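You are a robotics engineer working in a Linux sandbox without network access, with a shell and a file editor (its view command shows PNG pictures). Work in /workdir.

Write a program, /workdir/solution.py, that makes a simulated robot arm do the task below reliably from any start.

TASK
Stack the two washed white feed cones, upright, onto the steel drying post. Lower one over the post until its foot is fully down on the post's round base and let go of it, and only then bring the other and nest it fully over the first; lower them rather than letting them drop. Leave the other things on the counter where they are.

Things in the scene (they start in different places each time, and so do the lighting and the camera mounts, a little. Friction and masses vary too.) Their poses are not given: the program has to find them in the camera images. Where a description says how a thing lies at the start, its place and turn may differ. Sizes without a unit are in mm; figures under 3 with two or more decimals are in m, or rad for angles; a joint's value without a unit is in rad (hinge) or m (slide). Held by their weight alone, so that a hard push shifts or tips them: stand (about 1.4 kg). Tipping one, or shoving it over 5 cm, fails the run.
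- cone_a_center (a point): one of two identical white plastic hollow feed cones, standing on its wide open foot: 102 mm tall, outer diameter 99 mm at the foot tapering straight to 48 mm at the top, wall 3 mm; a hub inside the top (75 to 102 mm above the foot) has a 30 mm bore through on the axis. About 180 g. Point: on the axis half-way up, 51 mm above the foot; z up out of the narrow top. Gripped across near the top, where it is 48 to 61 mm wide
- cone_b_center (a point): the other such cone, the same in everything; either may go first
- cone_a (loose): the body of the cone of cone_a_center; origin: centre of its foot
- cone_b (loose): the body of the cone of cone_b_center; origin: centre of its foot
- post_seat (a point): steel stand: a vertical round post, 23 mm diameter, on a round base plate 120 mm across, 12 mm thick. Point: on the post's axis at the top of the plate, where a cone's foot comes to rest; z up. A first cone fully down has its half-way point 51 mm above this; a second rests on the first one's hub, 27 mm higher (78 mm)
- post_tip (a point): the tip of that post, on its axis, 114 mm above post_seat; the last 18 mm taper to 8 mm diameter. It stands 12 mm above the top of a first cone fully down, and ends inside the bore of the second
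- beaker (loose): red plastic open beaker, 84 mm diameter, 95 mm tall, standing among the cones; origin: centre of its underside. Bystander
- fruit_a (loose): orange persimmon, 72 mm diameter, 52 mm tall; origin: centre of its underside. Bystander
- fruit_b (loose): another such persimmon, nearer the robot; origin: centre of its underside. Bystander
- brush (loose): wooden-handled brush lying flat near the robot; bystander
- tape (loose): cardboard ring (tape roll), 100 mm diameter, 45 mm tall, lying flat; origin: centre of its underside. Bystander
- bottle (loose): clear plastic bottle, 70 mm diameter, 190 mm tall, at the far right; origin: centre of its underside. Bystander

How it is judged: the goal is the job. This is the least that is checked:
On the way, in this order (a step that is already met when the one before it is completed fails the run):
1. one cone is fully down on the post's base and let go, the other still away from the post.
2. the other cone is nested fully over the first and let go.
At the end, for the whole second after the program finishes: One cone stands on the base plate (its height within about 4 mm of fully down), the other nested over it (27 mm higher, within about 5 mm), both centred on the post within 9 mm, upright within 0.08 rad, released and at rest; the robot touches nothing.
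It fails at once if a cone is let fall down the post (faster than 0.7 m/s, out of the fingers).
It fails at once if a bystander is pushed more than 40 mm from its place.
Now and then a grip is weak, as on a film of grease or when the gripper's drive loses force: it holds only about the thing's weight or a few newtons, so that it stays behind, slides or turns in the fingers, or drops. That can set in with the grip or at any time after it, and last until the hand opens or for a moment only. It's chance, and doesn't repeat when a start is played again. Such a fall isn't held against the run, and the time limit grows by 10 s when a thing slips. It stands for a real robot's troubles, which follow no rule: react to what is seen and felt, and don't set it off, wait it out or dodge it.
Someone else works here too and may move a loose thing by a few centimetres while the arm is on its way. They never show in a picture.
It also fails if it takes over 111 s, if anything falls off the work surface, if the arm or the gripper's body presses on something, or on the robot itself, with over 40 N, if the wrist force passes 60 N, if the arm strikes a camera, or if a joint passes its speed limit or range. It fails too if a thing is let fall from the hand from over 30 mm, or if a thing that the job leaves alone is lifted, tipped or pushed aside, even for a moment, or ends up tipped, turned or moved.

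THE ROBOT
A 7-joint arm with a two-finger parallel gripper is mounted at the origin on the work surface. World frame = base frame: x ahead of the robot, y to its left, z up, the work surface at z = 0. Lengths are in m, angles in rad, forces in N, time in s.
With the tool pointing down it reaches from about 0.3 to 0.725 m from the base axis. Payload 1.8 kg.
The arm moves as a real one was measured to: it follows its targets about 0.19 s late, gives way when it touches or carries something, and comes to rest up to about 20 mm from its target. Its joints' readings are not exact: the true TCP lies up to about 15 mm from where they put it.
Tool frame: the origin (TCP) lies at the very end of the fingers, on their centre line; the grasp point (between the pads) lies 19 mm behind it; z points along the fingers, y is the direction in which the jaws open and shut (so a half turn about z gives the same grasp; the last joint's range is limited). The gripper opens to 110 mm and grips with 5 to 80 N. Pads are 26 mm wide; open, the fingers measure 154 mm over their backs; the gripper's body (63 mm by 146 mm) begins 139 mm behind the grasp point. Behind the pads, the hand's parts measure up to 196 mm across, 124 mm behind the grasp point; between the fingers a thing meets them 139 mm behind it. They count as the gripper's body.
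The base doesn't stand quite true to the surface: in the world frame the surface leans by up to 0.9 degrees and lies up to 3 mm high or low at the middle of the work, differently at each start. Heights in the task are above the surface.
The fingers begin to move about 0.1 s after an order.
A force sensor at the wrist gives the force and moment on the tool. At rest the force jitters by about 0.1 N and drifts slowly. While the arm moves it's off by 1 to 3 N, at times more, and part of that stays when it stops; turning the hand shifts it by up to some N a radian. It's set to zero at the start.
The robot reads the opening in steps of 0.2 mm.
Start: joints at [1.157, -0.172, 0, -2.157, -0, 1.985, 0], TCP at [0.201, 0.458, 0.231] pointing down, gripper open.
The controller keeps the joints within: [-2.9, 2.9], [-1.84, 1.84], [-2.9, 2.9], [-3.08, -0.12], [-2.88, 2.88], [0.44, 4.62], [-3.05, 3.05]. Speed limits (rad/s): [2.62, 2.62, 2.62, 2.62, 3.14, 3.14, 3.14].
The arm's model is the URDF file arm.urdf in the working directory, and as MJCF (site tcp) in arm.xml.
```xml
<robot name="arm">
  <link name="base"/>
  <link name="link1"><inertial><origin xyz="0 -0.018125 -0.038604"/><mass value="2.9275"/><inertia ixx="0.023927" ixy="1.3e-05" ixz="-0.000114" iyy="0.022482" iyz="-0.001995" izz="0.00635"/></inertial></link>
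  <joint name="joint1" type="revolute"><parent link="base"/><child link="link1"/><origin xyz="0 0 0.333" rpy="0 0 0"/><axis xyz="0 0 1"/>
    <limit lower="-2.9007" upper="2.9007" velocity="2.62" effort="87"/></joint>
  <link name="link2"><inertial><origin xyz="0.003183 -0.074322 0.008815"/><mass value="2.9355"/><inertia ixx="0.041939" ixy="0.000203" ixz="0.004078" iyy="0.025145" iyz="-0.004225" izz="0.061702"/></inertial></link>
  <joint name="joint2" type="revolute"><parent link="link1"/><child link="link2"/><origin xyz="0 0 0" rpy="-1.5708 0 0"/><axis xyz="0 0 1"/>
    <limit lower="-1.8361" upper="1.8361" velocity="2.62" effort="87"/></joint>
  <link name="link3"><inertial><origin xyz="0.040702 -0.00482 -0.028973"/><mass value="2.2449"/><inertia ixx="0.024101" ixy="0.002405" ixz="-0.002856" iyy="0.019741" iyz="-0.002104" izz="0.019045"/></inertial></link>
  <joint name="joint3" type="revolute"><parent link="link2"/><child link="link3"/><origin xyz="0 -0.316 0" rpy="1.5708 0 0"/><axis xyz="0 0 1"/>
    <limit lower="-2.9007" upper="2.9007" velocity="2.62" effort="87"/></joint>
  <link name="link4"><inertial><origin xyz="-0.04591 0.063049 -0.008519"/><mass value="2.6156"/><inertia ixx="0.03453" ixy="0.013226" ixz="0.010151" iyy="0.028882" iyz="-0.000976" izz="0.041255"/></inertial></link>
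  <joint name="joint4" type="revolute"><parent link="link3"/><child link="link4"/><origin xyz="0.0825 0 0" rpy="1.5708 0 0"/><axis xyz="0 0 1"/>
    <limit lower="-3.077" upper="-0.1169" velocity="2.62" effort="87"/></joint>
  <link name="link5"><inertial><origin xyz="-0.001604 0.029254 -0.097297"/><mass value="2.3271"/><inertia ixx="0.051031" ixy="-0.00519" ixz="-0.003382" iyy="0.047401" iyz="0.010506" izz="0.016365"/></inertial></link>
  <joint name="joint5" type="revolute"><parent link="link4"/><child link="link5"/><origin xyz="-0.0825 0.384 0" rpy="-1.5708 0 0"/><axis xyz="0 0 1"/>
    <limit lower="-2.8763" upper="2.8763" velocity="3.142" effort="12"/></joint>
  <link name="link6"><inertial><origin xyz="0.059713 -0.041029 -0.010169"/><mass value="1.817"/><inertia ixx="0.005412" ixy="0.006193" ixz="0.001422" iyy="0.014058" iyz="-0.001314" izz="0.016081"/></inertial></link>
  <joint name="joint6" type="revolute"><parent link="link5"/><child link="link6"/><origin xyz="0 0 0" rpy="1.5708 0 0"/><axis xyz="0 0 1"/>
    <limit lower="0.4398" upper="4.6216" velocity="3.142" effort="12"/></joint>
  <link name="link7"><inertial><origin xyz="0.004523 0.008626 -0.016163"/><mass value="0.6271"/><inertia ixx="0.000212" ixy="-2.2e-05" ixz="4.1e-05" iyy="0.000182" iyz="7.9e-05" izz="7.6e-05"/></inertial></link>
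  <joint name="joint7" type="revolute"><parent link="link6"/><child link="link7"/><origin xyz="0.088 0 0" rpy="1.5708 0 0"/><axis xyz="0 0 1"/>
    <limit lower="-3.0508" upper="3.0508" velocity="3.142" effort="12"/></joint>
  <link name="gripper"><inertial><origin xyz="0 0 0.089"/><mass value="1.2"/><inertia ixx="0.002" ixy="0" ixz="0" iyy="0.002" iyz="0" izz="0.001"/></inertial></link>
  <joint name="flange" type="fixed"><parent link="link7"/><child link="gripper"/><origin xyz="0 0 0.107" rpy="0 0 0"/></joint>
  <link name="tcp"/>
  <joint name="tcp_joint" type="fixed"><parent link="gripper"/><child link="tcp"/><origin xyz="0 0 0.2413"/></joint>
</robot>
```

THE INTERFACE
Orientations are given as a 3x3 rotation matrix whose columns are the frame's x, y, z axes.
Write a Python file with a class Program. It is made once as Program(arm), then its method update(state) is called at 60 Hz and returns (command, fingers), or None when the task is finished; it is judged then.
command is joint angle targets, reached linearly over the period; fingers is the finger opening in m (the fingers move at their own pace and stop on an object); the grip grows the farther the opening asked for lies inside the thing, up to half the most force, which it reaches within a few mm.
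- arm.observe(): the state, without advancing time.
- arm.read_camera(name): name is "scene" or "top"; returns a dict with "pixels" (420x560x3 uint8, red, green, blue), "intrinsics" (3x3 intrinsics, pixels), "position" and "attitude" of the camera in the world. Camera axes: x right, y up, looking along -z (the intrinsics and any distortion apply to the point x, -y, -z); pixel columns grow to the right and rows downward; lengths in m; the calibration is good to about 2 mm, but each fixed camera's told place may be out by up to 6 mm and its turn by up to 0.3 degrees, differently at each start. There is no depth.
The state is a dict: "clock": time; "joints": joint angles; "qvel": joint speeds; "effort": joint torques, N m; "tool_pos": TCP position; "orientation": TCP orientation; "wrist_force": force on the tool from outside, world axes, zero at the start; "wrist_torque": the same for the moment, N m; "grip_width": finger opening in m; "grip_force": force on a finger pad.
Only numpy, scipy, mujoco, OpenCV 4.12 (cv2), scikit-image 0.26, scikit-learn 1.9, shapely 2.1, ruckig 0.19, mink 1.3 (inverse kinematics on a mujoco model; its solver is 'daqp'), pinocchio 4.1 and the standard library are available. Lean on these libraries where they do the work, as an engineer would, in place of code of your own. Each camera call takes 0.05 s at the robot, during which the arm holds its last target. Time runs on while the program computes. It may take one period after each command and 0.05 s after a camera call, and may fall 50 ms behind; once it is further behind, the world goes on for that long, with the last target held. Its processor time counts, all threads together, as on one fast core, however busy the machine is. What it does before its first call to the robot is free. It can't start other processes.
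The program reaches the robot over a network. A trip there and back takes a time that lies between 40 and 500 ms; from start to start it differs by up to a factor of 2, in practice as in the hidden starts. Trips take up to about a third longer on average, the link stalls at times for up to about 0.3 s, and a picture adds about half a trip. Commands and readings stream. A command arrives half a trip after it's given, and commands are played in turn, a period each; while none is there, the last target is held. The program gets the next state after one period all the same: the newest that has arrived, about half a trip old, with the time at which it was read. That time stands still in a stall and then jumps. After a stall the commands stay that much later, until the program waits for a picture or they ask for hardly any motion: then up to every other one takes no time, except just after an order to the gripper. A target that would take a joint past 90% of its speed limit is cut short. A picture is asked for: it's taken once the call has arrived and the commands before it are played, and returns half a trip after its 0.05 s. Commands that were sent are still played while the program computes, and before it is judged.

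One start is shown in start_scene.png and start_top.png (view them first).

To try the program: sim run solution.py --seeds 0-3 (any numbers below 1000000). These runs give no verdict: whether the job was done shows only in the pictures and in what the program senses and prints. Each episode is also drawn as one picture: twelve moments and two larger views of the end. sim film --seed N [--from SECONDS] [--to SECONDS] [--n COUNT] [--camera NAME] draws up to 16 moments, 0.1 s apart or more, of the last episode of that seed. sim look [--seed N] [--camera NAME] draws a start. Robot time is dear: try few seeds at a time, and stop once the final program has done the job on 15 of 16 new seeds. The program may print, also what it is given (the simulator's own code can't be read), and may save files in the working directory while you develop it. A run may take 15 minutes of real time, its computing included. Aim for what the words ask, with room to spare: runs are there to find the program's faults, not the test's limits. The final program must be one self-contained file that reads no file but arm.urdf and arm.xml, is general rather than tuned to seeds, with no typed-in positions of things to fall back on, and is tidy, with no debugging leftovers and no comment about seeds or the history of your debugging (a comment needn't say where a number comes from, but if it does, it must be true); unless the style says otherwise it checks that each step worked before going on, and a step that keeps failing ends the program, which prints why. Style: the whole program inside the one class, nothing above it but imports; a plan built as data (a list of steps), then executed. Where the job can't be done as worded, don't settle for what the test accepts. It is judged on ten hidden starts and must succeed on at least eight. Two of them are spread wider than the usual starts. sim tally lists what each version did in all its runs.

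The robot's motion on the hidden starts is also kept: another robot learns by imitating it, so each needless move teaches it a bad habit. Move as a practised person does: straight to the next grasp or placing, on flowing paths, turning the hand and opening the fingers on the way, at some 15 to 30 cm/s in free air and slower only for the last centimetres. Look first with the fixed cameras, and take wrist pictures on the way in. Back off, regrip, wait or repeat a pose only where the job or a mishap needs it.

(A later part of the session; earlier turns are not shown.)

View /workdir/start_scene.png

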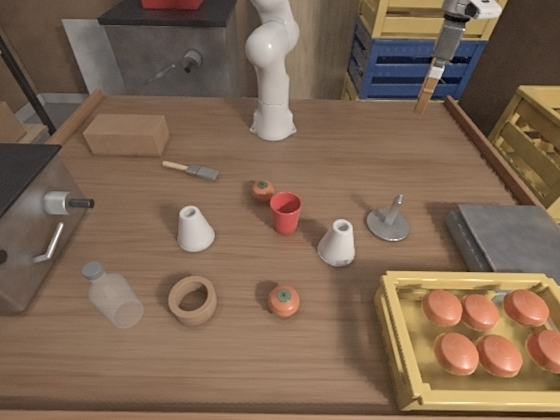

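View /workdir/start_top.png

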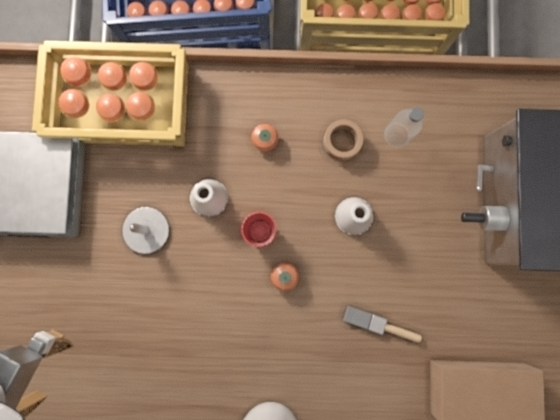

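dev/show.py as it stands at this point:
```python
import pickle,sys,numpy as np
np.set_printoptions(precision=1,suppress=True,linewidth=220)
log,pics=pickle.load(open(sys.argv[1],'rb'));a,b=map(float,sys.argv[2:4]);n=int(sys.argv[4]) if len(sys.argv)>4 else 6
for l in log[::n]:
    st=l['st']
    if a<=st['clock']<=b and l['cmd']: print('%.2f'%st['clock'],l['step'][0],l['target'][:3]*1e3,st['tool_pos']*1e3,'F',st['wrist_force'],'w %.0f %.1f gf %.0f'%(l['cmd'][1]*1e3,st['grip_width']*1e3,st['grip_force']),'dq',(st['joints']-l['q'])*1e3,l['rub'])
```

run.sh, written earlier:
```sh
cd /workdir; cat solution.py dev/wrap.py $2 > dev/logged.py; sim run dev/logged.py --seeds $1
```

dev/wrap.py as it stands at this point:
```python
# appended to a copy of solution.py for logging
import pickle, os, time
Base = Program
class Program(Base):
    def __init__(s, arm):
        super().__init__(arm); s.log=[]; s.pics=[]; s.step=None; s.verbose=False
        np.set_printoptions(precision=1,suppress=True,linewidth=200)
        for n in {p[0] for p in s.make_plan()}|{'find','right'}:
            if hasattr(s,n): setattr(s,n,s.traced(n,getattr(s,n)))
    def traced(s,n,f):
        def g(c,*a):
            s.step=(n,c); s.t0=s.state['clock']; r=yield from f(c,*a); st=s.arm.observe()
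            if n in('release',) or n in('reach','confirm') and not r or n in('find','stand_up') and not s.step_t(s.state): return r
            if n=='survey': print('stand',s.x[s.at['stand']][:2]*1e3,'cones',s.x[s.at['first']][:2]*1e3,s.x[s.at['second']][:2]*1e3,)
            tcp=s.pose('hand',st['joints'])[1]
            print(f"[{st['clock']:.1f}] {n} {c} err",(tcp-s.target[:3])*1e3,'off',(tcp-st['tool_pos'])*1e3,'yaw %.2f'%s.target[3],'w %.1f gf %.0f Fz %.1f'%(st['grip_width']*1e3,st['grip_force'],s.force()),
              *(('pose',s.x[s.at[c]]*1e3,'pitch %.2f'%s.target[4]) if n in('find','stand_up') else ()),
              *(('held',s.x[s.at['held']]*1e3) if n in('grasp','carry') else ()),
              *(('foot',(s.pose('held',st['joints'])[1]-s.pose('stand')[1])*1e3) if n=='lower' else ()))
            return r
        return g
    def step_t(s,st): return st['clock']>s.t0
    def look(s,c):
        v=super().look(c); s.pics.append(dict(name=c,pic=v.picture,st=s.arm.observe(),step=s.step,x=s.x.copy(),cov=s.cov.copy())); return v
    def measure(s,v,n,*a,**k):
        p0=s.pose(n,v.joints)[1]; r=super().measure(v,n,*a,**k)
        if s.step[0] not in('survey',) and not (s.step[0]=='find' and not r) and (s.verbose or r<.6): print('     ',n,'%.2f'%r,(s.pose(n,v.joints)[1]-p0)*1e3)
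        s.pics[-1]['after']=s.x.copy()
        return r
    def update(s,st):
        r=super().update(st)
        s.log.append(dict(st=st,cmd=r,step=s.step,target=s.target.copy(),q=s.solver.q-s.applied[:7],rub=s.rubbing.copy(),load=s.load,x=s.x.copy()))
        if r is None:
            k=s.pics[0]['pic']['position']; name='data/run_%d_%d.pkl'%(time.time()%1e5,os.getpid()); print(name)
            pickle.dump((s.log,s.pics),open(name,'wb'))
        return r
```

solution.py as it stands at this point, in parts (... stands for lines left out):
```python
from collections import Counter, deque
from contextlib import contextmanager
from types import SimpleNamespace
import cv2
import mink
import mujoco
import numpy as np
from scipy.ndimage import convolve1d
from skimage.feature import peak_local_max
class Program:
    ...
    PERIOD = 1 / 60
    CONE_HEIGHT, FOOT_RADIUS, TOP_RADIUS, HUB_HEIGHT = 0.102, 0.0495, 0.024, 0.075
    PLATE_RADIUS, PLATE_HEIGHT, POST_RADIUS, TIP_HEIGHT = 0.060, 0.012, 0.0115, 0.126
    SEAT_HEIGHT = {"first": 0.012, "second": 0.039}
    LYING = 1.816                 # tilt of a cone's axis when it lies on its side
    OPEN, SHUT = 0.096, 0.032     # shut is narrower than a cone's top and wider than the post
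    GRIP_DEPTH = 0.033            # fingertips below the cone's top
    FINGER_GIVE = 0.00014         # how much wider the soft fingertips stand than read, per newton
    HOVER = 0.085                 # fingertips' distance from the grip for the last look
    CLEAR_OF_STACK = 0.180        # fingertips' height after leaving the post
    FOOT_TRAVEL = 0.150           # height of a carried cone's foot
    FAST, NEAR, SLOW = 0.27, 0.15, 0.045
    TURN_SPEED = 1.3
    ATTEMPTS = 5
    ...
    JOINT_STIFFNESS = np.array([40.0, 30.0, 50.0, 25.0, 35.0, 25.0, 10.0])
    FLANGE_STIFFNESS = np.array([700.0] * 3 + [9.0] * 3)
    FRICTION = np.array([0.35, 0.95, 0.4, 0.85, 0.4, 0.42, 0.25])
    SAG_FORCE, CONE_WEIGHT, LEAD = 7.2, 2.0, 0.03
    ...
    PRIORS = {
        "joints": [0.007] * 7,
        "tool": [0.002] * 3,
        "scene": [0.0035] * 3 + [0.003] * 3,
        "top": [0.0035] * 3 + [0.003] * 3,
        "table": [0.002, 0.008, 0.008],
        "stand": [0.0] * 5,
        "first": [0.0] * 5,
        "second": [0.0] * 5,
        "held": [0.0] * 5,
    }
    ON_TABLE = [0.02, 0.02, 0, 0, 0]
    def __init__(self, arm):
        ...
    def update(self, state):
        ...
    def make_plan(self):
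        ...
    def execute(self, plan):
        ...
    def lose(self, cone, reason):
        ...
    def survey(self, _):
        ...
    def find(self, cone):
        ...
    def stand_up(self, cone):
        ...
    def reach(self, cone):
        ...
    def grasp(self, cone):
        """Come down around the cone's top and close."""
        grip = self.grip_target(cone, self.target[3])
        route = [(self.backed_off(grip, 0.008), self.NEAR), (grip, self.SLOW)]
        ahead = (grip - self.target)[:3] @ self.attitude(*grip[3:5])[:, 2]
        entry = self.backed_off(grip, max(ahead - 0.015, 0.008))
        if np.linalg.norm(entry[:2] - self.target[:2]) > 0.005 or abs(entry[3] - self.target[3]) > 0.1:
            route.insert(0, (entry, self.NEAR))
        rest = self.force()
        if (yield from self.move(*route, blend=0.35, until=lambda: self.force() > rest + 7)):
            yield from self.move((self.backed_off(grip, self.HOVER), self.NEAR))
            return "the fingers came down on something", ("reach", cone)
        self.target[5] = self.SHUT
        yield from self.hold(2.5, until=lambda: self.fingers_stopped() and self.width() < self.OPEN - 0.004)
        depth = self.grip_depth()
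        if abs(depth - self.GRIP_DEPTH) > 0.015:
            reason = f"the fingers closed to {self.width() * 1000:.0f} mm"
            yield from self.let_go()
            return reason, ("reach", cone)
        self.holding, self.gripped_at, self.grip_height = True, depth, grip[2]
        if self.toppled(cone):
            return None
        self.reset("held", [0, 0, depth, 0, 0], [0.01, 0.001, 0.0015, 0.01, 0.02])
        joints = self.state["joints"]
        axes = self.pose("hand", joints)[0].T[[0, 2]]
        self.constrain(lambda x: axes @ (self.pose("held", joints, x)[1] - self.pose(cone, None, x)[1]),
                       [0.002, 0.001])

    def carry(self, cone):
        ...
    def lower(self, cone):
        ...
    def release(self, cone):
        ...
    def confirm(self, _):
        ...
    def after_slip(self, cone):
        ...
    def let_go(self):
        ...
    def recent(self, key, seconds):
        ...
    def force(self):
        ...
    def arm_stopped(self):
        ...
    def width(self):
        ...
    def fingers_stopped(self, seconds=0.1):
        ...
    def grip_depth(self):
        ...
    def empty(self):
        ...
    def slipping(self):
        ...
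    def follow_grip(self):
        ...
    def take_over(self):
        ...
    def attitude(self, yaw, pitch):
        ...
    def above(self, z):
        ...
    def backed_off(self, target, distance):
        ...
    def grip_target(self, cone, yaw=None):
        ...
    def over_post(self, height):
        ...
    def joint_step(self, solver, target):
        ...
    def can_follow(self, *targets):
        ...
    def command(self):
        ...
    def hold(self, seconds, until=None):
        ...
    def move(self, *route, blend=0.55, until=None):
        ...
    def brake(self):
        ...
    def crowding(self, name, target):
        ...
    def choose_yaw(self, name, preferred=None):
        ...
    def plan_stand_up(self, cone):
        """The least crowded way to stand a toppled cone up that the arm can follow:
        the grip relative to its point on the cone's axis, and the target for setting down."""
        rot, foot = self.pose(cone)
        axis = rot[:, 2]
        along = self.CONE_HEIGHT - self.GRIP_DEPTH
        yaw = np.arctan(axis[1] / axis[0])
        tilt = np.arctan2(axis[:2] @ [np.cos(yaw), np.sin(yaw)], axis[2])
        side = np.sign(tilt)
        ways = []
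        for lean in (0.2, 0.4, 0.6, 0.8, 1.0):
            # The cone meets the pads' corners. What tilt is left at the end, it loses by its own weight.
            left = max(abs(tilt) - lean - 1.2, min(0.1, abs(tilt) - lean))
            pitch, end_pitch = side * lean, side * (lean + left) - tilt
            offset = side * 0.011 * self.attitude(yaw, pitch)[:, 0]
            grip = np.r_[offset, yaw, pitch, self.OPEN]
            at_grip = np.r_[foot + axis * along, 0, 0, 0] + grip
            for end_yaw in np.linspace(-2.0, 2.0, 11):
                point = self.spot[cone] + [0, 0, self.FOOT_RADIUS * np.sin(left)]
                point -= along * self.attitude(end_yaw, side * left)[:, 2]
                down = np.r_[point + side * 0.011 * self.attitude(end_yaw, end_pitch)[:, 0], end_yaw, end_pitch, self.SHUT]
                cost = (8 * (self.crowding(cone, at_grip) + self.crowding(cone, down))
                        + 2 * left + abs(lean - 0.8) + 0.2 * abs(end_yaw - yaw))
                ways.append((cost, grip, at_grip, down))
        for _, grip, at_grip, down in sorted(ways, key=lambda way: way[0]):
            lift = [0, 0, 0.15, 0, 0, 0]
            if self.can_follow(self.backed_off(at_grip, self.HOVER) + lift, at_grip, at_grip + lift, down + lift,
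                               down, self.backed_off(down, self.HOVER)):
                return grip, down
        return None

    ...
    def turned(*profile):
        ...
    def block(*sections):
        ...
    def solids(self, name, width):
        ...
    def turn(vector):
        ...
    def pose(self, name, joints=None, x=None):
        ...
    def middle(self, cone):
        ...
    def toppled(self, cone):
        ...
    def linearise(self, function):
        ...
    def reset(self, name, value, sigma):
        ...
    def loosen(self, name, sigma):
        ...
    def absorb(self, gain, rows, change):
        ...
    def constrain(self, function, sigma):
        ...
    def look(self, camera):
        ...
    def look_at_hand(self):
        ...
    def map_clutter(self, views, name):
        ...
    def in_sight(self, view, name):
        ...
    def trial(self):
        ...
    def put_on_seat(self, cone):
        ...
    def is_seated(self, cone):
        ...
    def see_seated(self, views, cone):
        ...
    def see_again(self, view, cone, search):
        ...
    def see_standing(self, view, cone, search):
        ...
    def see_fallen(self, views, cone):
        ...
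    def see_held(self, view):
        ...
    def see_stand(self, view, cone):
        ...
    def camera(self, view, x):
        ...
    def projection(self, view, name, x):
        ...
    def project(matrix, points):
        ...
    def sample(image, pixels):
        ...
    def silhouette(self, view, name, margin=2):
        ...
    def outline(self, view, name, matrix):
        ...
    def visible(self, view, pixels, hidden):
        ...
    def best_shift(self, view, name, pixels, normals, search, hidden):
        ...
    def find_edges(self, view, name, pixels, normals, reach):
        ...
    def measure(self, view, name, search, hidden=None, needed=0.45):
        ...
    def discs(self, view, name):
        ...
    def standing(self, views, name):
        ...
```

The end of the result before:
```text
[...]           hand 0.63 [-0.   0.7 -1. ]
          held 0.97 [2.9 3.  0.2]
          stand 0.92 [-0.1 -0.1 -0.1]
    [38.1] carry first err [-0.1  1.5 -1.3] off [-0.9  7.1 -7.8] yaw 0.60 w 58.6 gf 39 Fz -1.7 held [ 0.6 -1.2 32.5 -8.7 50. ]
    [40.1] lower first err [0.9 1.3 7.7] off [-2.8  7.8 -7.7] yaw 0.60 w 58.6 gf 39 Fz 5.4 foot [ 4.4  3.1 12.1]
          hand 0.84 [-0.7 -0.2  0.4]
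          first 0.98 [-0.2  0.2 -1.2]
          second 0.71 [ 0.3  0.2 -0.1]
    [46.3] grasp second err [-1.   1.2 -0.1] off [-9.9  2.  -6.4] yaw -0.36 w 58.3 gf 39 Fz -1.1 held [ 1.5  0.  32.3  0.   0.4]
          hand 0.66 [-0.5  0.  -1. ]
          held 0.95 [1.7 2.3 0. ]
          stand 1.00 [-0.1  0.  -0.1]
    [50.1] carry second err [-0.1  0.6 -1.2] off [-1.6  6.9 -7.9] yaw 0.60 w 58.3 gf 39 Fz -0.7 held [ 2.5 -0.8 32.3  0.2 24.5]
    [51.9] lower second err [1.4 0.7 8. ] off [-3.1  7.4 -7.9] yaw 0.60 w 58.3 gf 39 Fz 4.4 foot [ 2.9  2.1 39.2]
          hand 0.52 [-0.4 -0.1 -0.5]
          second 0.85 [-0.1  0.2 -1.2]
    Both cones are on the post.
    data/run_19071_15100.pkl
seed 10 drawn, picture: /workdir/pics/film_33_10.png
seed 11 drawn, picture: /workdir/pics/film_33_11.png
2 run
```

```bash
cd /workdir; sim film --seed 11 --from 20 --to 35 --n 16; python dev/show.py data/run_19071_15100.pkl 21.8 31 14 | sed 's/dq.*//'
```

View /workdir/pics/film_33_11.png

```text
picture: /workdir/pics/part_1_11.png
21.84 grasp [503.2  67.7  24.3] [497.1  97.5  87.7] F [-1.8  2.   0.9] w 96 95.9 gf 0 
22.07 grasp [504.6  65.4  20.3] [506.3  77.7  59.3] F [-1.2  2.1 -0.6] w 96 95.9 gf 0 
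22.31 grasp [504.6  65.4  20.3] [517.6  71.3  43.5] F [0.1 5.1 3.7] w 32 95.9 gf 2 
22.54 grasp [504.6  65.4  20.3] [519.9  69.2  38.1] F [-1.2  2.5 -0.8] w 32 89.2 gf 0 
22.77 grasp [504.6  65.4  20.3] [519.7  67.6  36. ] F [-2.3  3.2  3.9] w 32 55.2 gf 34 
23.01 grasp [504.6  65.4  26.9] [519.7  67.6  36. ] F [-2.3  3.3  4. ] w 32 55.2 gf 34 
23.24 grasp [504.6  65.4  56.6] [519.7  67.6  36. ] F [-2.3  3.2  4. ] w 32 55.2 gf 34 
23.48 grasp [504.6  65.4  91.6] [520.5  67.3  40.5] F [-1.2  3.2 -1.2] w 32 49.4 gf 34 
23.71 grasp [504.6  65.4 126.6] [520.3  65.4  61.9] F [-1.5  2.8 -3.4] w 32 41.2 gf 34 
23.91 grasp [504.6  65.4 161.6] [520.5  64.4  92.7] F [-1.1  2.7 -2.2] w 32 41.2 gf 34 
24.18 grasp [504.6  65.4 196.6] [518.5  63.7 135. ] F [-1.5  2.5 -3.2] w 32 41.2 gf 34 
24.40 grasp [505.6  63.8 224.8] [517.2  63.  169. ] F [-1.   2.7 -3.5] w 32 41.2 gf 34 
24.64 grasp [510.1  56.6 230. ] [516.   62.5 205.2] F [-2.3  2.9 -3.5] w 32 41.2 gf 34 
24.85 grasp [515.5  48.2 230. ] [512.   65.9 229. ] F [-3.2  3.  -2.1] w 32 41.2 gf 34 
25.12 grasp [520.8  39.7 230. ] [511.   56.2 239.3] F [-1.3  2.7 -1.6] w 32 41.2 gf 33 
25.33 grasp [526.1  31.3 230. ] [515.2  39.6 241.7] F [-0.2  0.2 -1.1] w 32 41.2 gf 33 
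25.57 grasp [531.4  22.9 229.8] [519.3  30.2 239.6] F [-0.1  1.3 -0.7] w 32 41.2 gf 33 
25.81 grasp [534.7  17.7 216.6] [524.4  21.6 236.8] F [ 0.4  0.9 -0.8] w 32 41.2 gf 33 
26.04 grasp [535.   17.3 183.3] [529.5  12.7 233. ] F [-0.2 -0.8 -2.3] w 32 41.2 gf 34 
26.27 grasp [535.   17.3 148.3] [533.7   3.1 212.3] F [ 0.2 -3.6 -3.3] w 32 41.2 gf 34 
26.51 grasp [535.   17.3 116.8] [534.9   5.8 181. ] F [ 0.4 -0.9 -1.3] w 32 41.2 gf 34 
26.74 grasp [535.   17.3 107.5] [535.9   7.6 150.5] F [ 0.8 -0.4 -1.1] w 32 41.2 gf 34 
26.98 grasp [535.   17.3 107.5] [534.3   7.8 118.6] F [-0.1 -0.3 -2.9] w 32 41.2 gf 34 
27.22 grasp [535.   17.3 107.5] [534.9   7.6 108. ] F [ 0.1 -0.8 -2.3] w 32 41.2 gf 34 
27.43 grasp [535.   17.3 107.5] [537.4   6.4 109.3] F [-0.1 -0.4 -1.9] w 32 41.2 gf 34 
27.68 grasp [535.   17.3 104.1] [537.9   6.2 109.6] F [-0.2 -0.6 -2. ] w 32 41.2 gf 34 
27.90 grasp [535.   17.3  94.4] [537.9   6.2 109.6] F [-0.2 -0.6 -2. ] w 32 41.2 gf 34 
28.15 grasp [535.   17.3  83.9] [537.6   6.3 108.4] F [-0.6 -0.3 -1.5] w 32 41.2 gf 34 
28.38 grasp [535.   17.3  74.1] [536.7   6.5  99.6] F [-0.4 -0.4 -2. ] w 32 41.2 gf 34 
28.61 grasp [535.   17.3  70.5] [535.8   7.   87.8] F [-0.6 -0.3 -1.9] w 32 41.2 gf 34 
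28.82 grasp [535.   17.3  70.5] [536.4   7.4  80.5] F [-1.9 -1.7  3.5] w 96 41.2 gf 35 
29.07 grasp [535.   17.3  70.5] [537.1   7.8  80.7] F [-1.3 -1.1  1.6] w 96 41.2 gf 34 
29.31 grasp [534.9  16.1  71.1] [537.4   7.7  79.5] F [-0.1 -0.5 -0. ] w 96 92.8 gf 0 
29.55 grasp [534.4  -2.3  79.7] [537.    8.   77.4] F [-0.2 -0.6  0.2] w 96 95.9 gf 0 
29.77 grasp [533.5 -33.6  94.4] [537.8   7.4  77.4] F [-0.2 -0.  -0.2] w 96 95.9 gf 0 
30.01 grasp [532.8 -56.7 114.7] [539.1  -6.2  85.5] F [-0.1  0.8 -0.2] w 96 95.9 gf 0 
30.24 grasp [532.7 -59.6 147.8] [537.5 -40.2 102.6] F [-0.4 -0.8 -0.2] w 96 95.9 gf 0 
30.47 grasp [532.7 -59.6 175.4] [537.2 -64.8 121.7] F [-1.  -0.8 -0.4] w 96 95.9 gf 0 
30.71 grasp [532.7 -59.6 180. ] [538.9 -67.4 150.5] F [ 0.2 -0.8 -0.3] w 96 95.9 gf 0 
30.93 reach [532.7 -59.2 179.8] [539.9 -66.6 180.3] F [ 0.2 -0.8  0.1] w 96 95.9 gf 0
```

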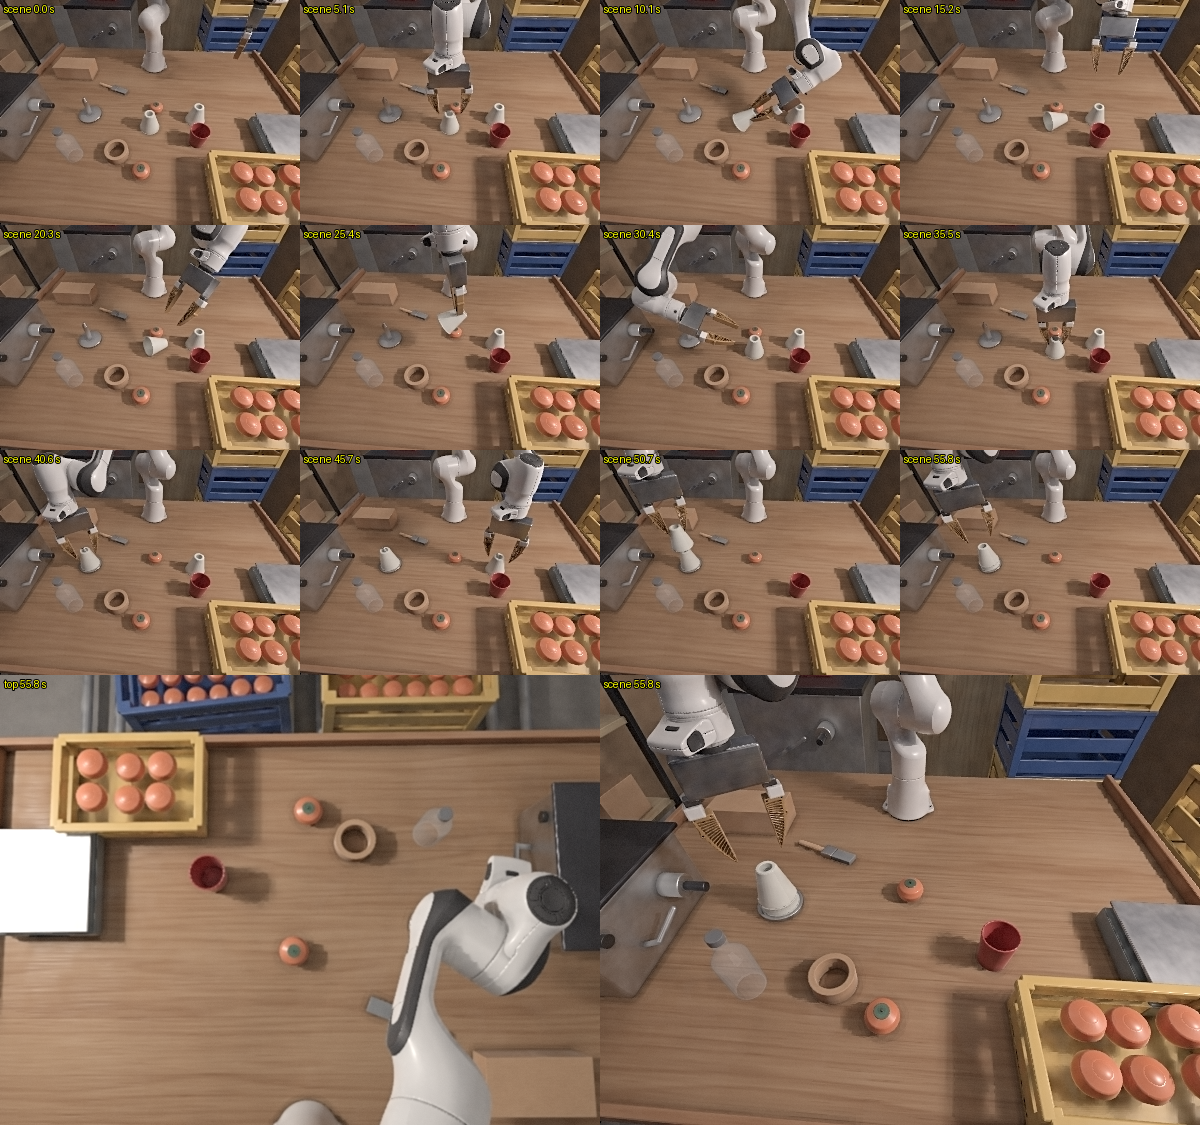

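```bash
cd /workdir; python - <<'E'
s=open('solution.py').read()
def rep(a,b):
    global s
    assert s.count(a)==1,a
    s=s.replace(a,b)
rep("grip = np.r_[offset, yaw, pitch, self.OPEN]","grip = np.r_[offset, yaw, pitch, self.OPEN - 0.014]")
rep("self.width() < self.OPEN - 0.004)","self.width() < grip[5] - 0.004)")
open('solution.py','w').write(s)
E
cat > dev/inject.py <<'E'
Logged = Program
class Program(Logged):
    """Test only: mishaps chosen by where the stand is."""
    n=0; fired=False
    def mode(s):
        M={(577,128):('drop','first',.07),(699,120):('drop','second',.16),(369,409):('drop','second',.055),(546,180):('jam',),(434,337):('droplow','first'),(535,251):('moved',)}
        p=s.spot['stand'][:2]*1e3
        return M[min(M,key=lambda k:np.hypot(*(p-k)))]
    def command(s):
        q,f=super().command(); m=s.mode() if s.spot else ('',)
        if not s.fired and s.holding:
            d=np.linalg.norm(s.target[:2]-s.spot['stand'][:2])
            if m[0]=='drop' and s.step==('carry',m[1]) and d<m[2]-.03 or m[0]=='droplow' and s.step==('lower',m[1]) and s.target[2]<.125: s.fired=True; s.n=10; print('inject',m)
        if s.n>0: s.n-=1; f=.08
        return q,f
    def over_post(s,h):
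        t=super().over_post(h)
        if s.mode()[0]=='jam' and s.step==('lower','first') and not s.fired:
            t[0]+=.017; s.fired=h<.01
        return t
    def grasp(s,c):
        if s.mode()[0]=='moved' and s.n>-2 and (c=='first')==(s.n==0):
            s.n-=1; s.x[s.at[c]][:2]+=[.025,0] if c=='first' else [0,.035]; print('inject moved')
        return (yield from super().grasp(c))
E
sed -i "s/(s.verbose or r<.6)/(s.verbose or r<.5 and s.step[0]!='find')/" dev/wrap.py
bash dev/run.sh 2,4,5,6,7,8 dev/inject.py | cut -c1-190
```

```text
seed 2: ran (67.93 s, 0.79 s of it while the program computed)
  peaks (forces smoothed over 0.04 s; joint_speed as a share of its limit): {'wrist_N': 14.34, 'joint_speed': 0.48}; upsets: ['cone_a was moved 19 mm at 15.7 s']
  printed:
    stand [577.8 128.2] cones [619.8  -7.8] [ 541.7 -270. ]
    [1.1] survey None err [-7.7 -4.5 -7.3] off [-7.7 -4.5 -7.3] yaw 1.16 w 110.4 gf 0 Fz 0.0
    [6.7] grasp first err [-0.1 -1.2  0.4] off [-7.8  6.4 -8.2] yaw 0.08 w 57.6 gf 39 Fz -1.7 held [-0.4 -0.  31.2  0.  -0.1]
    [7.6] carry first err [ 2.4 -1.2  3.9] off [-7.7  6.4 -8.3] yaw 0.08 w 56.9 gf 2 Fz 1.5 held [-0.4 -0.  31.2  0.  -0.1]
    'carry' failed: the first cone stayed behind.
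    [9.9] grasp first err [-0.1 -1.1  4.3] off [-7.3  6.8 -5.5] yaw 0.08 w 54.5 gf 39 Fz -0.2 held [-0.6  0.  26.6  0.  -0.2]
    inject ('drop', 'first', 0.07)
          held 0.00 [0. 0. 0.]
          held 0.00 [0. 0. 0.]
    [12.5] carry first err [0.9 4.7 2.3] off [-7.8  6.1 -6.8] yaw -0.52 w 32.1 gf 0 Fz 0.4 held [-0.3  0.  63.6  0.  -0.1]
    'carry' failed: the cone can't be made out in the hand.
    [12.8] carry first err [0.9 4.7 2.2] off [-7.8  6.1 -6.8] yaw -0.52 w 32.1 gf 0 Fz 0.1 held [-0.3  0.  63.6  0.  -0.1]
    'carry' failed: the first cone slipped out of the fingers.
    [13.7] find first err [0.1 4.8 2. ] off [-7.6  6.4 -6.8] yaw -0.52 w 95.7 gf 0 Fz 0.1 pose [573.9 128.8  13.7  10.6   1.5] pitch 0.00
    [18.5] grasp second err [0.5 0.5 0.5] off [-2.3 10.6 -7. ] yaw 0.53 w 56.2 gf 39 Fz -1.9 held [-1.8 -0.  30.   0.  -0.5]
    [22.1] carry second err [-4.2  5.7 -0.9] off [-8.5  9.2 -6.6] yaw -0.52 w 56.2 gf 39 Fz -1.5 held [-5.  -0.4 30.4 12.  11.3]
    [24.1] lower second err [-1.   1.9  5.9] off [-9.5  8.2 -6.8] yaw -0.52 w 56.2 gf 39 Fz 3.3 foot [-0.5  1.5 37.1]
    [26.6] confirm None err [-1.5  1.9  2.4] off [-10.    8.2  -7.8] yaw -0.52 w 95.9 gf 0 Fz -0.6
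    'confirm' failed: the second cone is not on its seat.
    [27.5] find second err [-2.8  1.6  1.4] off [-10.9   8.1  -7.4] yaw -0.52 w 95.9 gf 0 Fz -0.1 pose [538.6 137.8   0.    0.    0. ] pitch 0.00
    [29.1] reach second err [4.2 1.7 0.5] off [-8.1  6.  -8. ] yaw -0.22 w 95.9 gf 0 Fz 0.1
    'reach' failed: the first cone is not on its seat.
    [35.0] find first err [-3.8  1.9  1.1] off [-9.  -1.4 -5. ] yaw 1.16 w 110.4 gf 0 Fz -0.5 pose [576.6 129.   24.3  92.2 143.1] pitch 0.00
    [41.0] grasp first err [ 1.1 -3.8 -0.6] off [-9.   8.4 -6.9] yaw -0.65 w 55.2 gf 3 Fz -0.9 held [-4.6 -0.3 30.8  9.7 12.1]
    'grasp' failed: the fingers closed to 46 mm.
    [44.0] grasp first err [ 2.1 -3.8 -0.7] off [-9.2  9.2 -7.3] yaw -0.65 w 41.5 gf 9 Fz 0.6 held [-4.5 -0.3 30.8  9.7 12.1]
    'grasp' failed: the fingers closed to 32 mm.
    [46.3] grasp first err [ 0.9 -1.1 -0.2] off [-10.    9.2  -7.8] yaw -0.65 w 59.3 gf 38 Fz 1.2 held [-1.2  0.  33.1 -0.  -0.3]
    [48.4] carry first err [0.1 4.1 2.4] off [-9.5  9.3 -5.6] yaw -0.52 w 59.3 gf 37 Fz -0.3 held [-16.7  -0.3  35.1  -6.9  40. ]
    [50.3] lower first err [-1.  -0.8 25.5] off [-10.4   8.2  -5.9] yaw -0.52 w 59.0 gf 38 Fz 7.7 foot [ 0.7 -3.6 29.3]
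    'lower' failed: the cone stuck 17 mm above its seat.
    [52.4] carry first err [-0.4  0.7  2.7] off [-9.4  8.1 -7. ] yaw -0.53 w 59.3 gf 37 Fz -1.0 held [-19.5   0.1  35.2  -5.6  55.6]
    [54.3] lower first err [-2.6  0.1 24.2] off [-10.5   6.8  -7.1] yaw -0.53 w 59.0 gf 38 Fz 7.5 foot [-0.1 -3.3 28.2]
    'lower' failed: the cone stuck 16 mm above its seat.
    [56.4] carry first err [-1.4  2.4  2.3] off [-10.3   8.5  -8.5] yaw -0.53 w 59.3 gf 37 Fz -2.4 held [-19.2   0.1  35.2  -8.3  56.1]
    [58.3] lower first err [-2.8 -0.  22.8] off [-11.4   7.1  -8.6] yaw -0.53 w 59.0 gf 38 Fz 7.1 foot [-0.3 -3.6 26.8]
    'lower' failed: the cone stuck 15 mm above its seat.
    [60.4] carry first err [-0.5  2.   4.6] off [-10.4   8.4  -7.8] yaw -0.53 w 59.3 gf 37 Fz -1.8 held [-18.6   0.2  35.5  -1.2  51.7]
    [62.2] lower first err [-2.6 -0.7 23.7] off [-11.5   7.   -7.9] yaw -0.53 w 59.0 gf 38 Fz 6.7 foot [-0.2 -3.6 27.7]
    'lower' failed: the cone stuck 16 mm above its seat.
    [64.4] carry first err [-0.1  2.3  3.4] off [-10.1   8.5  -8.1] yaw -0.53 w 59.3 gf 37 Fz -2.1 held [-18.3   0.3  35.7  -4.6  55.9]
    [66.2] lower first err [-2.5 -0.2 23.6] off [-11.2   7.2  -8.2] yaw -0.53 w 59.0 gf 38 Fz 7.5 foot [ 0.  -3.4 27.5]
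    Stopping, 'lower' keeps failing: the cone stuck 16 mm above its seat.
    data/run_19317_17864.pkl
seed 4: ran (40.83 s, 1.04 s of it while the program computed)
  peaks (forces smoothed over 0.04 s; joint_speed as a share of its limit): {'wrist_N': 8.24, 'joint_speed': 0.39}
  printed:
    stand [699.6 120.3] cones [559.6 208.6] [541.1 -30.1]
    [1.0] survey None err [-4.3 -5.5 -5.4] off [-4.3 -5.5 -5.4] yaw 1.16 w 110.4 gf 0 Fz 0.0
    [5.7] grasp first err [-0.4  0.2 -0.5] off [-9.3  1.2 -8.9] yaw -0.33 w 59.3 gf 39 Fz -1.3 held [ 0.9  0.  33.5  0.   0.2]
    [8.2] carry first err [-1.2  1.4 -3.5] off [ -7.3   6.8 -14.2] yaw -0.37 w 59.3 gf 39 Fz -0.6 held [ 4.  -0.4 33.9 -8.4 -7.9]
    [11.8] lower first err [-0.8  0.2  9.1] off [ -9.5   5.7 -14.2] yaw -0.37 w 59.3 gf 39 Fz 2.1 foot [-1.8  0.8  7.2]
    [16.9] grasp second err [-0.2 -0.7  0.7] off [-7.8  6.  -9.2] yaw 0.15 w 58.6 gf 39 Fz -1.3 held [ 0.2  0.  32.1  0.   0.1]
    inject ('drop', 'second', 0.16)
    [19.0] carry second err [-33.9 -19.9   7. ] off [ -6.    7.1 -11.4] yaw -0.38 w 32.3 gf 0 Fz 0.3 held [ 0.2  0.  32.1  0.   0.1]
    'carry' failed: the second cone slipped out of the fingers.
    [24.5] find second err [-5.6 -3.1  0.7] off [-9.5 -2.3 -8.9] yaw 1.16 w 110.4 gf 0 Fz 0.0 pose [569.8  37.7  -1.7  -0.4 -33.4] pitch 0.00
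    [29.6] grasp second err [-0.7 -1.1 -0.9] off [-7.5  3.9 -8.6] yaw 0.01 w 60.7 gf 39 Fz -2.0 held [ 2.4 -0.  35.5 -0.   0.6]
    [30.4] carry second err [ 0.9 -0.9  1.9] off [-7.5  3.9 -8.7] yaw 0.01 w 61.0 gf 2 Fz 1.8 held [ 2.4 -0.  35.5 -0.   0.6]
    'carry' failed: the second cone stayed behind.
    [32.4] grasp second err [ 0.3 -1.7  2.6] off [-6.3  3.9 -7.4] yaw 0.01 w 55.7 gf 39 Fz -0.3 held [-1.2 -0.  28.2  0.  -0.3]
    [35.0] carry second err [-6.1 -0.3 -2.6] off [-8.5  5.2 -9.4] yaw -0.37 w 55.7 gf 38 Fz -3.2 held [-1.4 -0.5 28.4 -4.  12.7]
    [36.9] lower second err [-1.1  0.8  4.1] off [-9.9  4.6 -9.4] yaw -0.37 w 55.7 gf 39 Fz 2.3 foot [-0.2  0.9 35.2]
    Both cones are on the post.
    data/run_19229_17866.pkl
seed 5: ran (26.19 s, 0.12 s of it while the program computed)
  peaks (forces smoothed over 0.04 s; joint_speed as a share of its limit): {'wrist_N': 6.49, 'joint_speed': 0.35}
  printed:
    stand [368.1 409.2] cones [580.2 196.2] [ 428.3 -271.6]
    [1.1] survey None err [ 2.2 -6.1 -5.8] off [ 2.2 -6.1 -5.8] yaw 1.16 w 110.4 gf 0 Fz 0.0
    [6.1] grasp first err [-0.7  1.7  0.7] off [-7.3  1.  -7.4] yaw -0.41 w 57.8 gf 40 Fz -1.1 held [ 0.8  0.  31.5  0.   0.2]
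    [9.2] carry first err [0.1 2.4 1.4] off [-5.3 -1.8 -7.6] yaw -0.55 w 57.8 gf 40 Fz -1.7 held [-1.6  0.1 32.   5.9 24.2]
    [11.3] lower first err [-1.   0.3  8.8] off [-6.1 -3.4 -7.3] yaw -0.55 w 57.8 gf 40 Fz 5.6 foot [ 0.6 -0.5 13. ]
    [18.1] grasp second err [0.1 0.1 0.4] off [-5.7  9.3 -5.6] yaw 0.43 w 57.4 gf 39 Fz -1.5 held [-1.3  0.  30.9  0.  -0.4]
    inject ('drop', 'second', 0.055)
          held 0.00 [0. 0. 0.]
          held 0.00 [0. 0. 0.]
    [22.8] carry second err [-0.6  0.7  1.5] off [-5.6 -2.  -7.9] yaw -0.55 w 32.1 gf 0 Fz -1.0 held [-1.1  0.  34.5  0.  -0.3]
    'carry' failed: the cone can't be made out in the hand.
    [22.9] carry second err [-0.6  0.7  1.5] off [-5.6 -2.  -7.9] yaw -0.55 w 32.1 gf 0 Fz -0.0 held [-1.1  0.  34.5  0.  -0.3]
    'carry' failed: the second cone slipped out of the fingers.
    [23.8] find second err [-0.9 -0.3  2.4] off [-5.7 -2.7 -7.8] yaw -0.55 w 95.7 gf 0 Fz -0.1 pose [366.7 410.4  41.2  -0.4  -4.7] pitch 0.00
    Both cones are on the post.
    data/run_19192_17868.pkl
seed 6: ran (30.23 s, 0.22 s of it while the program computed)
  peaks (forces smoothed over 0.04 s; joint_speed as a share of its limit): {'wrist_N': 23.0, 'joint_speed': 0.33}
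  printed:
    stand [547.  180.2] cones [456.9  42.7] [ 442.3 -300. ]
    [0.9] survey None err [-8.  -5.2 -8.9] off [-8.  -5.2 -8.9] yaw 1.16 w 110.4 gf 0 Fz 0.0
    [6.1] grasp first err [-0.3 -1.  -0.3] off [-7.3  4.4 -6.2] yaw -0.04 w 59.5 gf 39 Fz -1.4 held [ 0.5 -0.  33.6 -0.   0.1]
    [8.6] carry first err [-1.4  4.5 -3.1] off [-7.5  6.1 -9.2] yaw -0.33 w 59.5 gf 39 Fz -1.6 held [ 1.4 -0.5 33.6  7.6 24.9]
    [10.4] lower first err [ 2.   3.6 43.7] off [-8.6  5.  -9.4] yaw -0.33 w 59.5 gf 41 Fz 13.7 foot [21.6  4.2 47.4]
    'lower' failed: the cone stuck 35 mm above its seat.
    [12.5] carry first err [-1.   1.3  5.3] off [-7.   7.4 -5.2] yaw -0.33 w 59.5 gf 39 Fz 0.6 held [  2.   -0.8  33.4   7.3 -41. ]
    [14.5] lower first err [-1.1  0.1 11.9] off [-8.4  5.5 -5. ] yaw -0.33 w 59.3 gf 39 Fz 3.1 foot [-3.9  2.  15.6]
    [20.7] grasp second err [ 0.7  0.6 -0.4] off [-1.5 10.7 -6.3] yaw 0.49 w 60.0 gf 39 Fz -1.0 held [-0.7  0.  34.2 -0.  -0.2]
    [24.4] carry second err [-2.   2.4 -1.9] off [-7.9  7.6 -7.9] yaw -0.33 w 60.0 gf 39 Fz -1.5 held [-1.5 -0.8 34.2 11.  27.3]
    [26.3] lower second err [-1.5  2.6  7.1] off [-9.   6.2 -7.7] yaw -0.33 w 60.0 gf 39 Fz 3.8 foot [ 0.7  3.1 38.3]
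    Both cones are on the post.
    data/run_19203_17872.pkl
seed 7: ran (26.3 s, 0.31 s of it while the program computed)
  peaks (forces smoothed over 0.04 s; joint_speed as a share of its limit): {'wrist_N': 21.8, 'joint_speed': 0.34}
  printed:
    stand [434.7 337.3] cones [600.2  55.1] [ 465.8 -212.3]
    [0.9] survey None err [-3.5 -4.4 -5.3] off [-3.5 -4.4 -5.3] yaw 1.16 w 110.4 gf 0 Fz 0.0
    [5.8] grasp first err [-0.5  2.3 -0.1] off [-7.4  4.  -8.6] yaw -0.13 w 58.6 gf 39 Fz -1.5 held [ 0.7  0.  32.5  0.   0.2]
    [8.7] carry first err [-3.   2.2  0.7] off [-7.2  2.  -8.3] yaw -0.53 w 58.6 gf 39 Fz -2.3 held [ 0.3 -0.1 32.9  7.7 21.2]
    inject ('droplow', 'first')
    [10.5] lower first err [-0.5  2.4 34.3] off [-8.1  0.4 -8.3] yaw -0.53 w 45.8 gf 41 Fz 14.0 foot [ 1.4  2.6 12.3]
    [16.6] grasp second err [-0.1 -0.5  0.2] off [-5.5  8.2 -6.2] yaw 0.37 w 58.1 gf 39 Fz -1.2 held [-0.2 -0.  31.9  0.  -0.1]
    [17.3] carry second err [  0.2   0.2 -33.6] off [-5.3  8.2 -6.2] yaw 0.37 w 52.8 gf 39 Fz -2.4 held [-0.2 -0.  21.3  0.  -0.1]
    'carry' failed: the second cone slid in the fingers.
    [20.9] carry second err [-2.   1.7 -2. ] off [-8.1  2.2 -8.4] yaw -0.53 w 52.8 gf 39 Fz -1.7 held [-8.3 -0.3 23.4 19.6 13.6]
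    [22.8] lower second err [-1.   2.3  5.9] off [-8.9  0.8 -8.3] yaw -0.53 w 52.8 gf 39 Fz 4.2 foot [-0.1  3.2 37.2]
    Both cones are on the post.
    data/run_19253_18927.pkl
seed 8: ran (38.65 s, 0.39 s of it while the program computed)
  peaks (forces smoothed over 0.04 s; joint_speed as a share of its limit): {'wrist_N': 21.11, 'joint_speed': 0.33}; upsets: ['cone_a was moved 16 mm at 3.7 s']
  printed:
    stand [536.  250.2] cones [583.3 113.5] [ 497.6 -274.7]
    [1.1] survey None err [-3.5 -5.1 -8. ] off [-3.5 -5.1 -8. ] yaw 1.16 w 110.4 gf 0 Fz 0.0
    inject moved
    [7.0] grasp first err [ 2.9 -0.5  1.5] off [ -8.5   2.3 -11.1] yaw -0.33 w 38.8 gf 8 Fz 0.3 held [0. 0. 0. 0. 0.]
    'grasp' failed: the fingers closed to 34 mm.
    [9.3] grasp first err [1.8 2.2 0.3] off [-8.1  3.6 -9.1] yaw -0.48 w 57.4 gf 39 Fz 0.1 held [-1.   0.  31.   0.  -0.3]
    [11.7] carry first err [-0.4  3.2  1.5] off [-6.   3.4 -9.1] yaw -0.41 w 57.4 gf 39 Fz -1.0 held [-2.3 -0.  31.5 -4.2 -4.8]
    [13.7] lower first err [-1.1  2.   8.7] off [-7.6  1.7 -8.9] yaw -0.41 w 57.4 gf 39 Fz 4.1 foot [-1.6  2.8 12.8]
    inject moved
    [20.7] grasp second err [ 18.  -15.5  29.1] off [-1.6  5.3 -8.3] yaw 0.49 w 35.2 gf 7 Fz 14.3 held [-2.6 -0.  31.6 -4.3 -5.7]
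    'grasp' failed: the fingers closed to 32 mm.
    [23.5] grasp second err [25.2 -3.5 33.1] off [-0.9  4.9 -7.9] yaw 0.49 w 37.1 gf 8 Fz 15.1 held [-2.6 -0.  31.6 -4.3 -5.6]
    'grasp' failed: the fingers closed to 32 mm.
          second 0.00 [0. 0. 0.]
    [24.2] reach second err [24.8 -6.7 31.4] off [ 0.3  4.5 -7.6] yaw 0.49 w 95.9 gf 8 Fz 12.1
    'reach' failed: the second cone is not where it was.
    [26.4] find second err [1.9 2.3 3.2] off [ 2.2  5.5 -7.4] yaw 0.49 w 95.9 gf 0 Fz 0.9 pose [ 493.3 -264.9    0.     0.     0. ] pitch 0.00
    [29.1] grasp second err [-0.3 -0.9  0.5] off [-1.   6.9 -6.6] yaw 0.49 w 58.1 gf 39 Fz -1.3 held [ 0.  -0.  31.8  0.   0. ]
    [32.9] carry second err [-0.7 -1.5 -1.2] off [-3.5  2.5 -7.9] yaw -0.41 w 58.1 gf 39 Fz -1.4 held [-1.6 -0.6 32.1  4.7 43.8]
    [34.8] lower second err [-0.5  0.9  8.8] off [-4.5  1.2 -7.8] yaw -0.41 w 58.1 gf 39 Fz 2.9 foot [ 2.6  0.5 40. ]
    Both cones are on the post.
    data/run_19296_19218.pkl
seed 2 drawn, picture: /workdir/pics/film_39_2.png
seed 4 drawn, picture: /workdir/pics/film_39_4.png
seed 5 drawn, picture: /workdir/pics/film_39_5.png
seed 6 drawn, picture: /workdir/pics/film_39_6.png
seed 7 drawn, picture: /workdir/pics/film_39_7.png
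seed 8 drawn, picture: /workdir/pics/film_39_8.png
6 run
```

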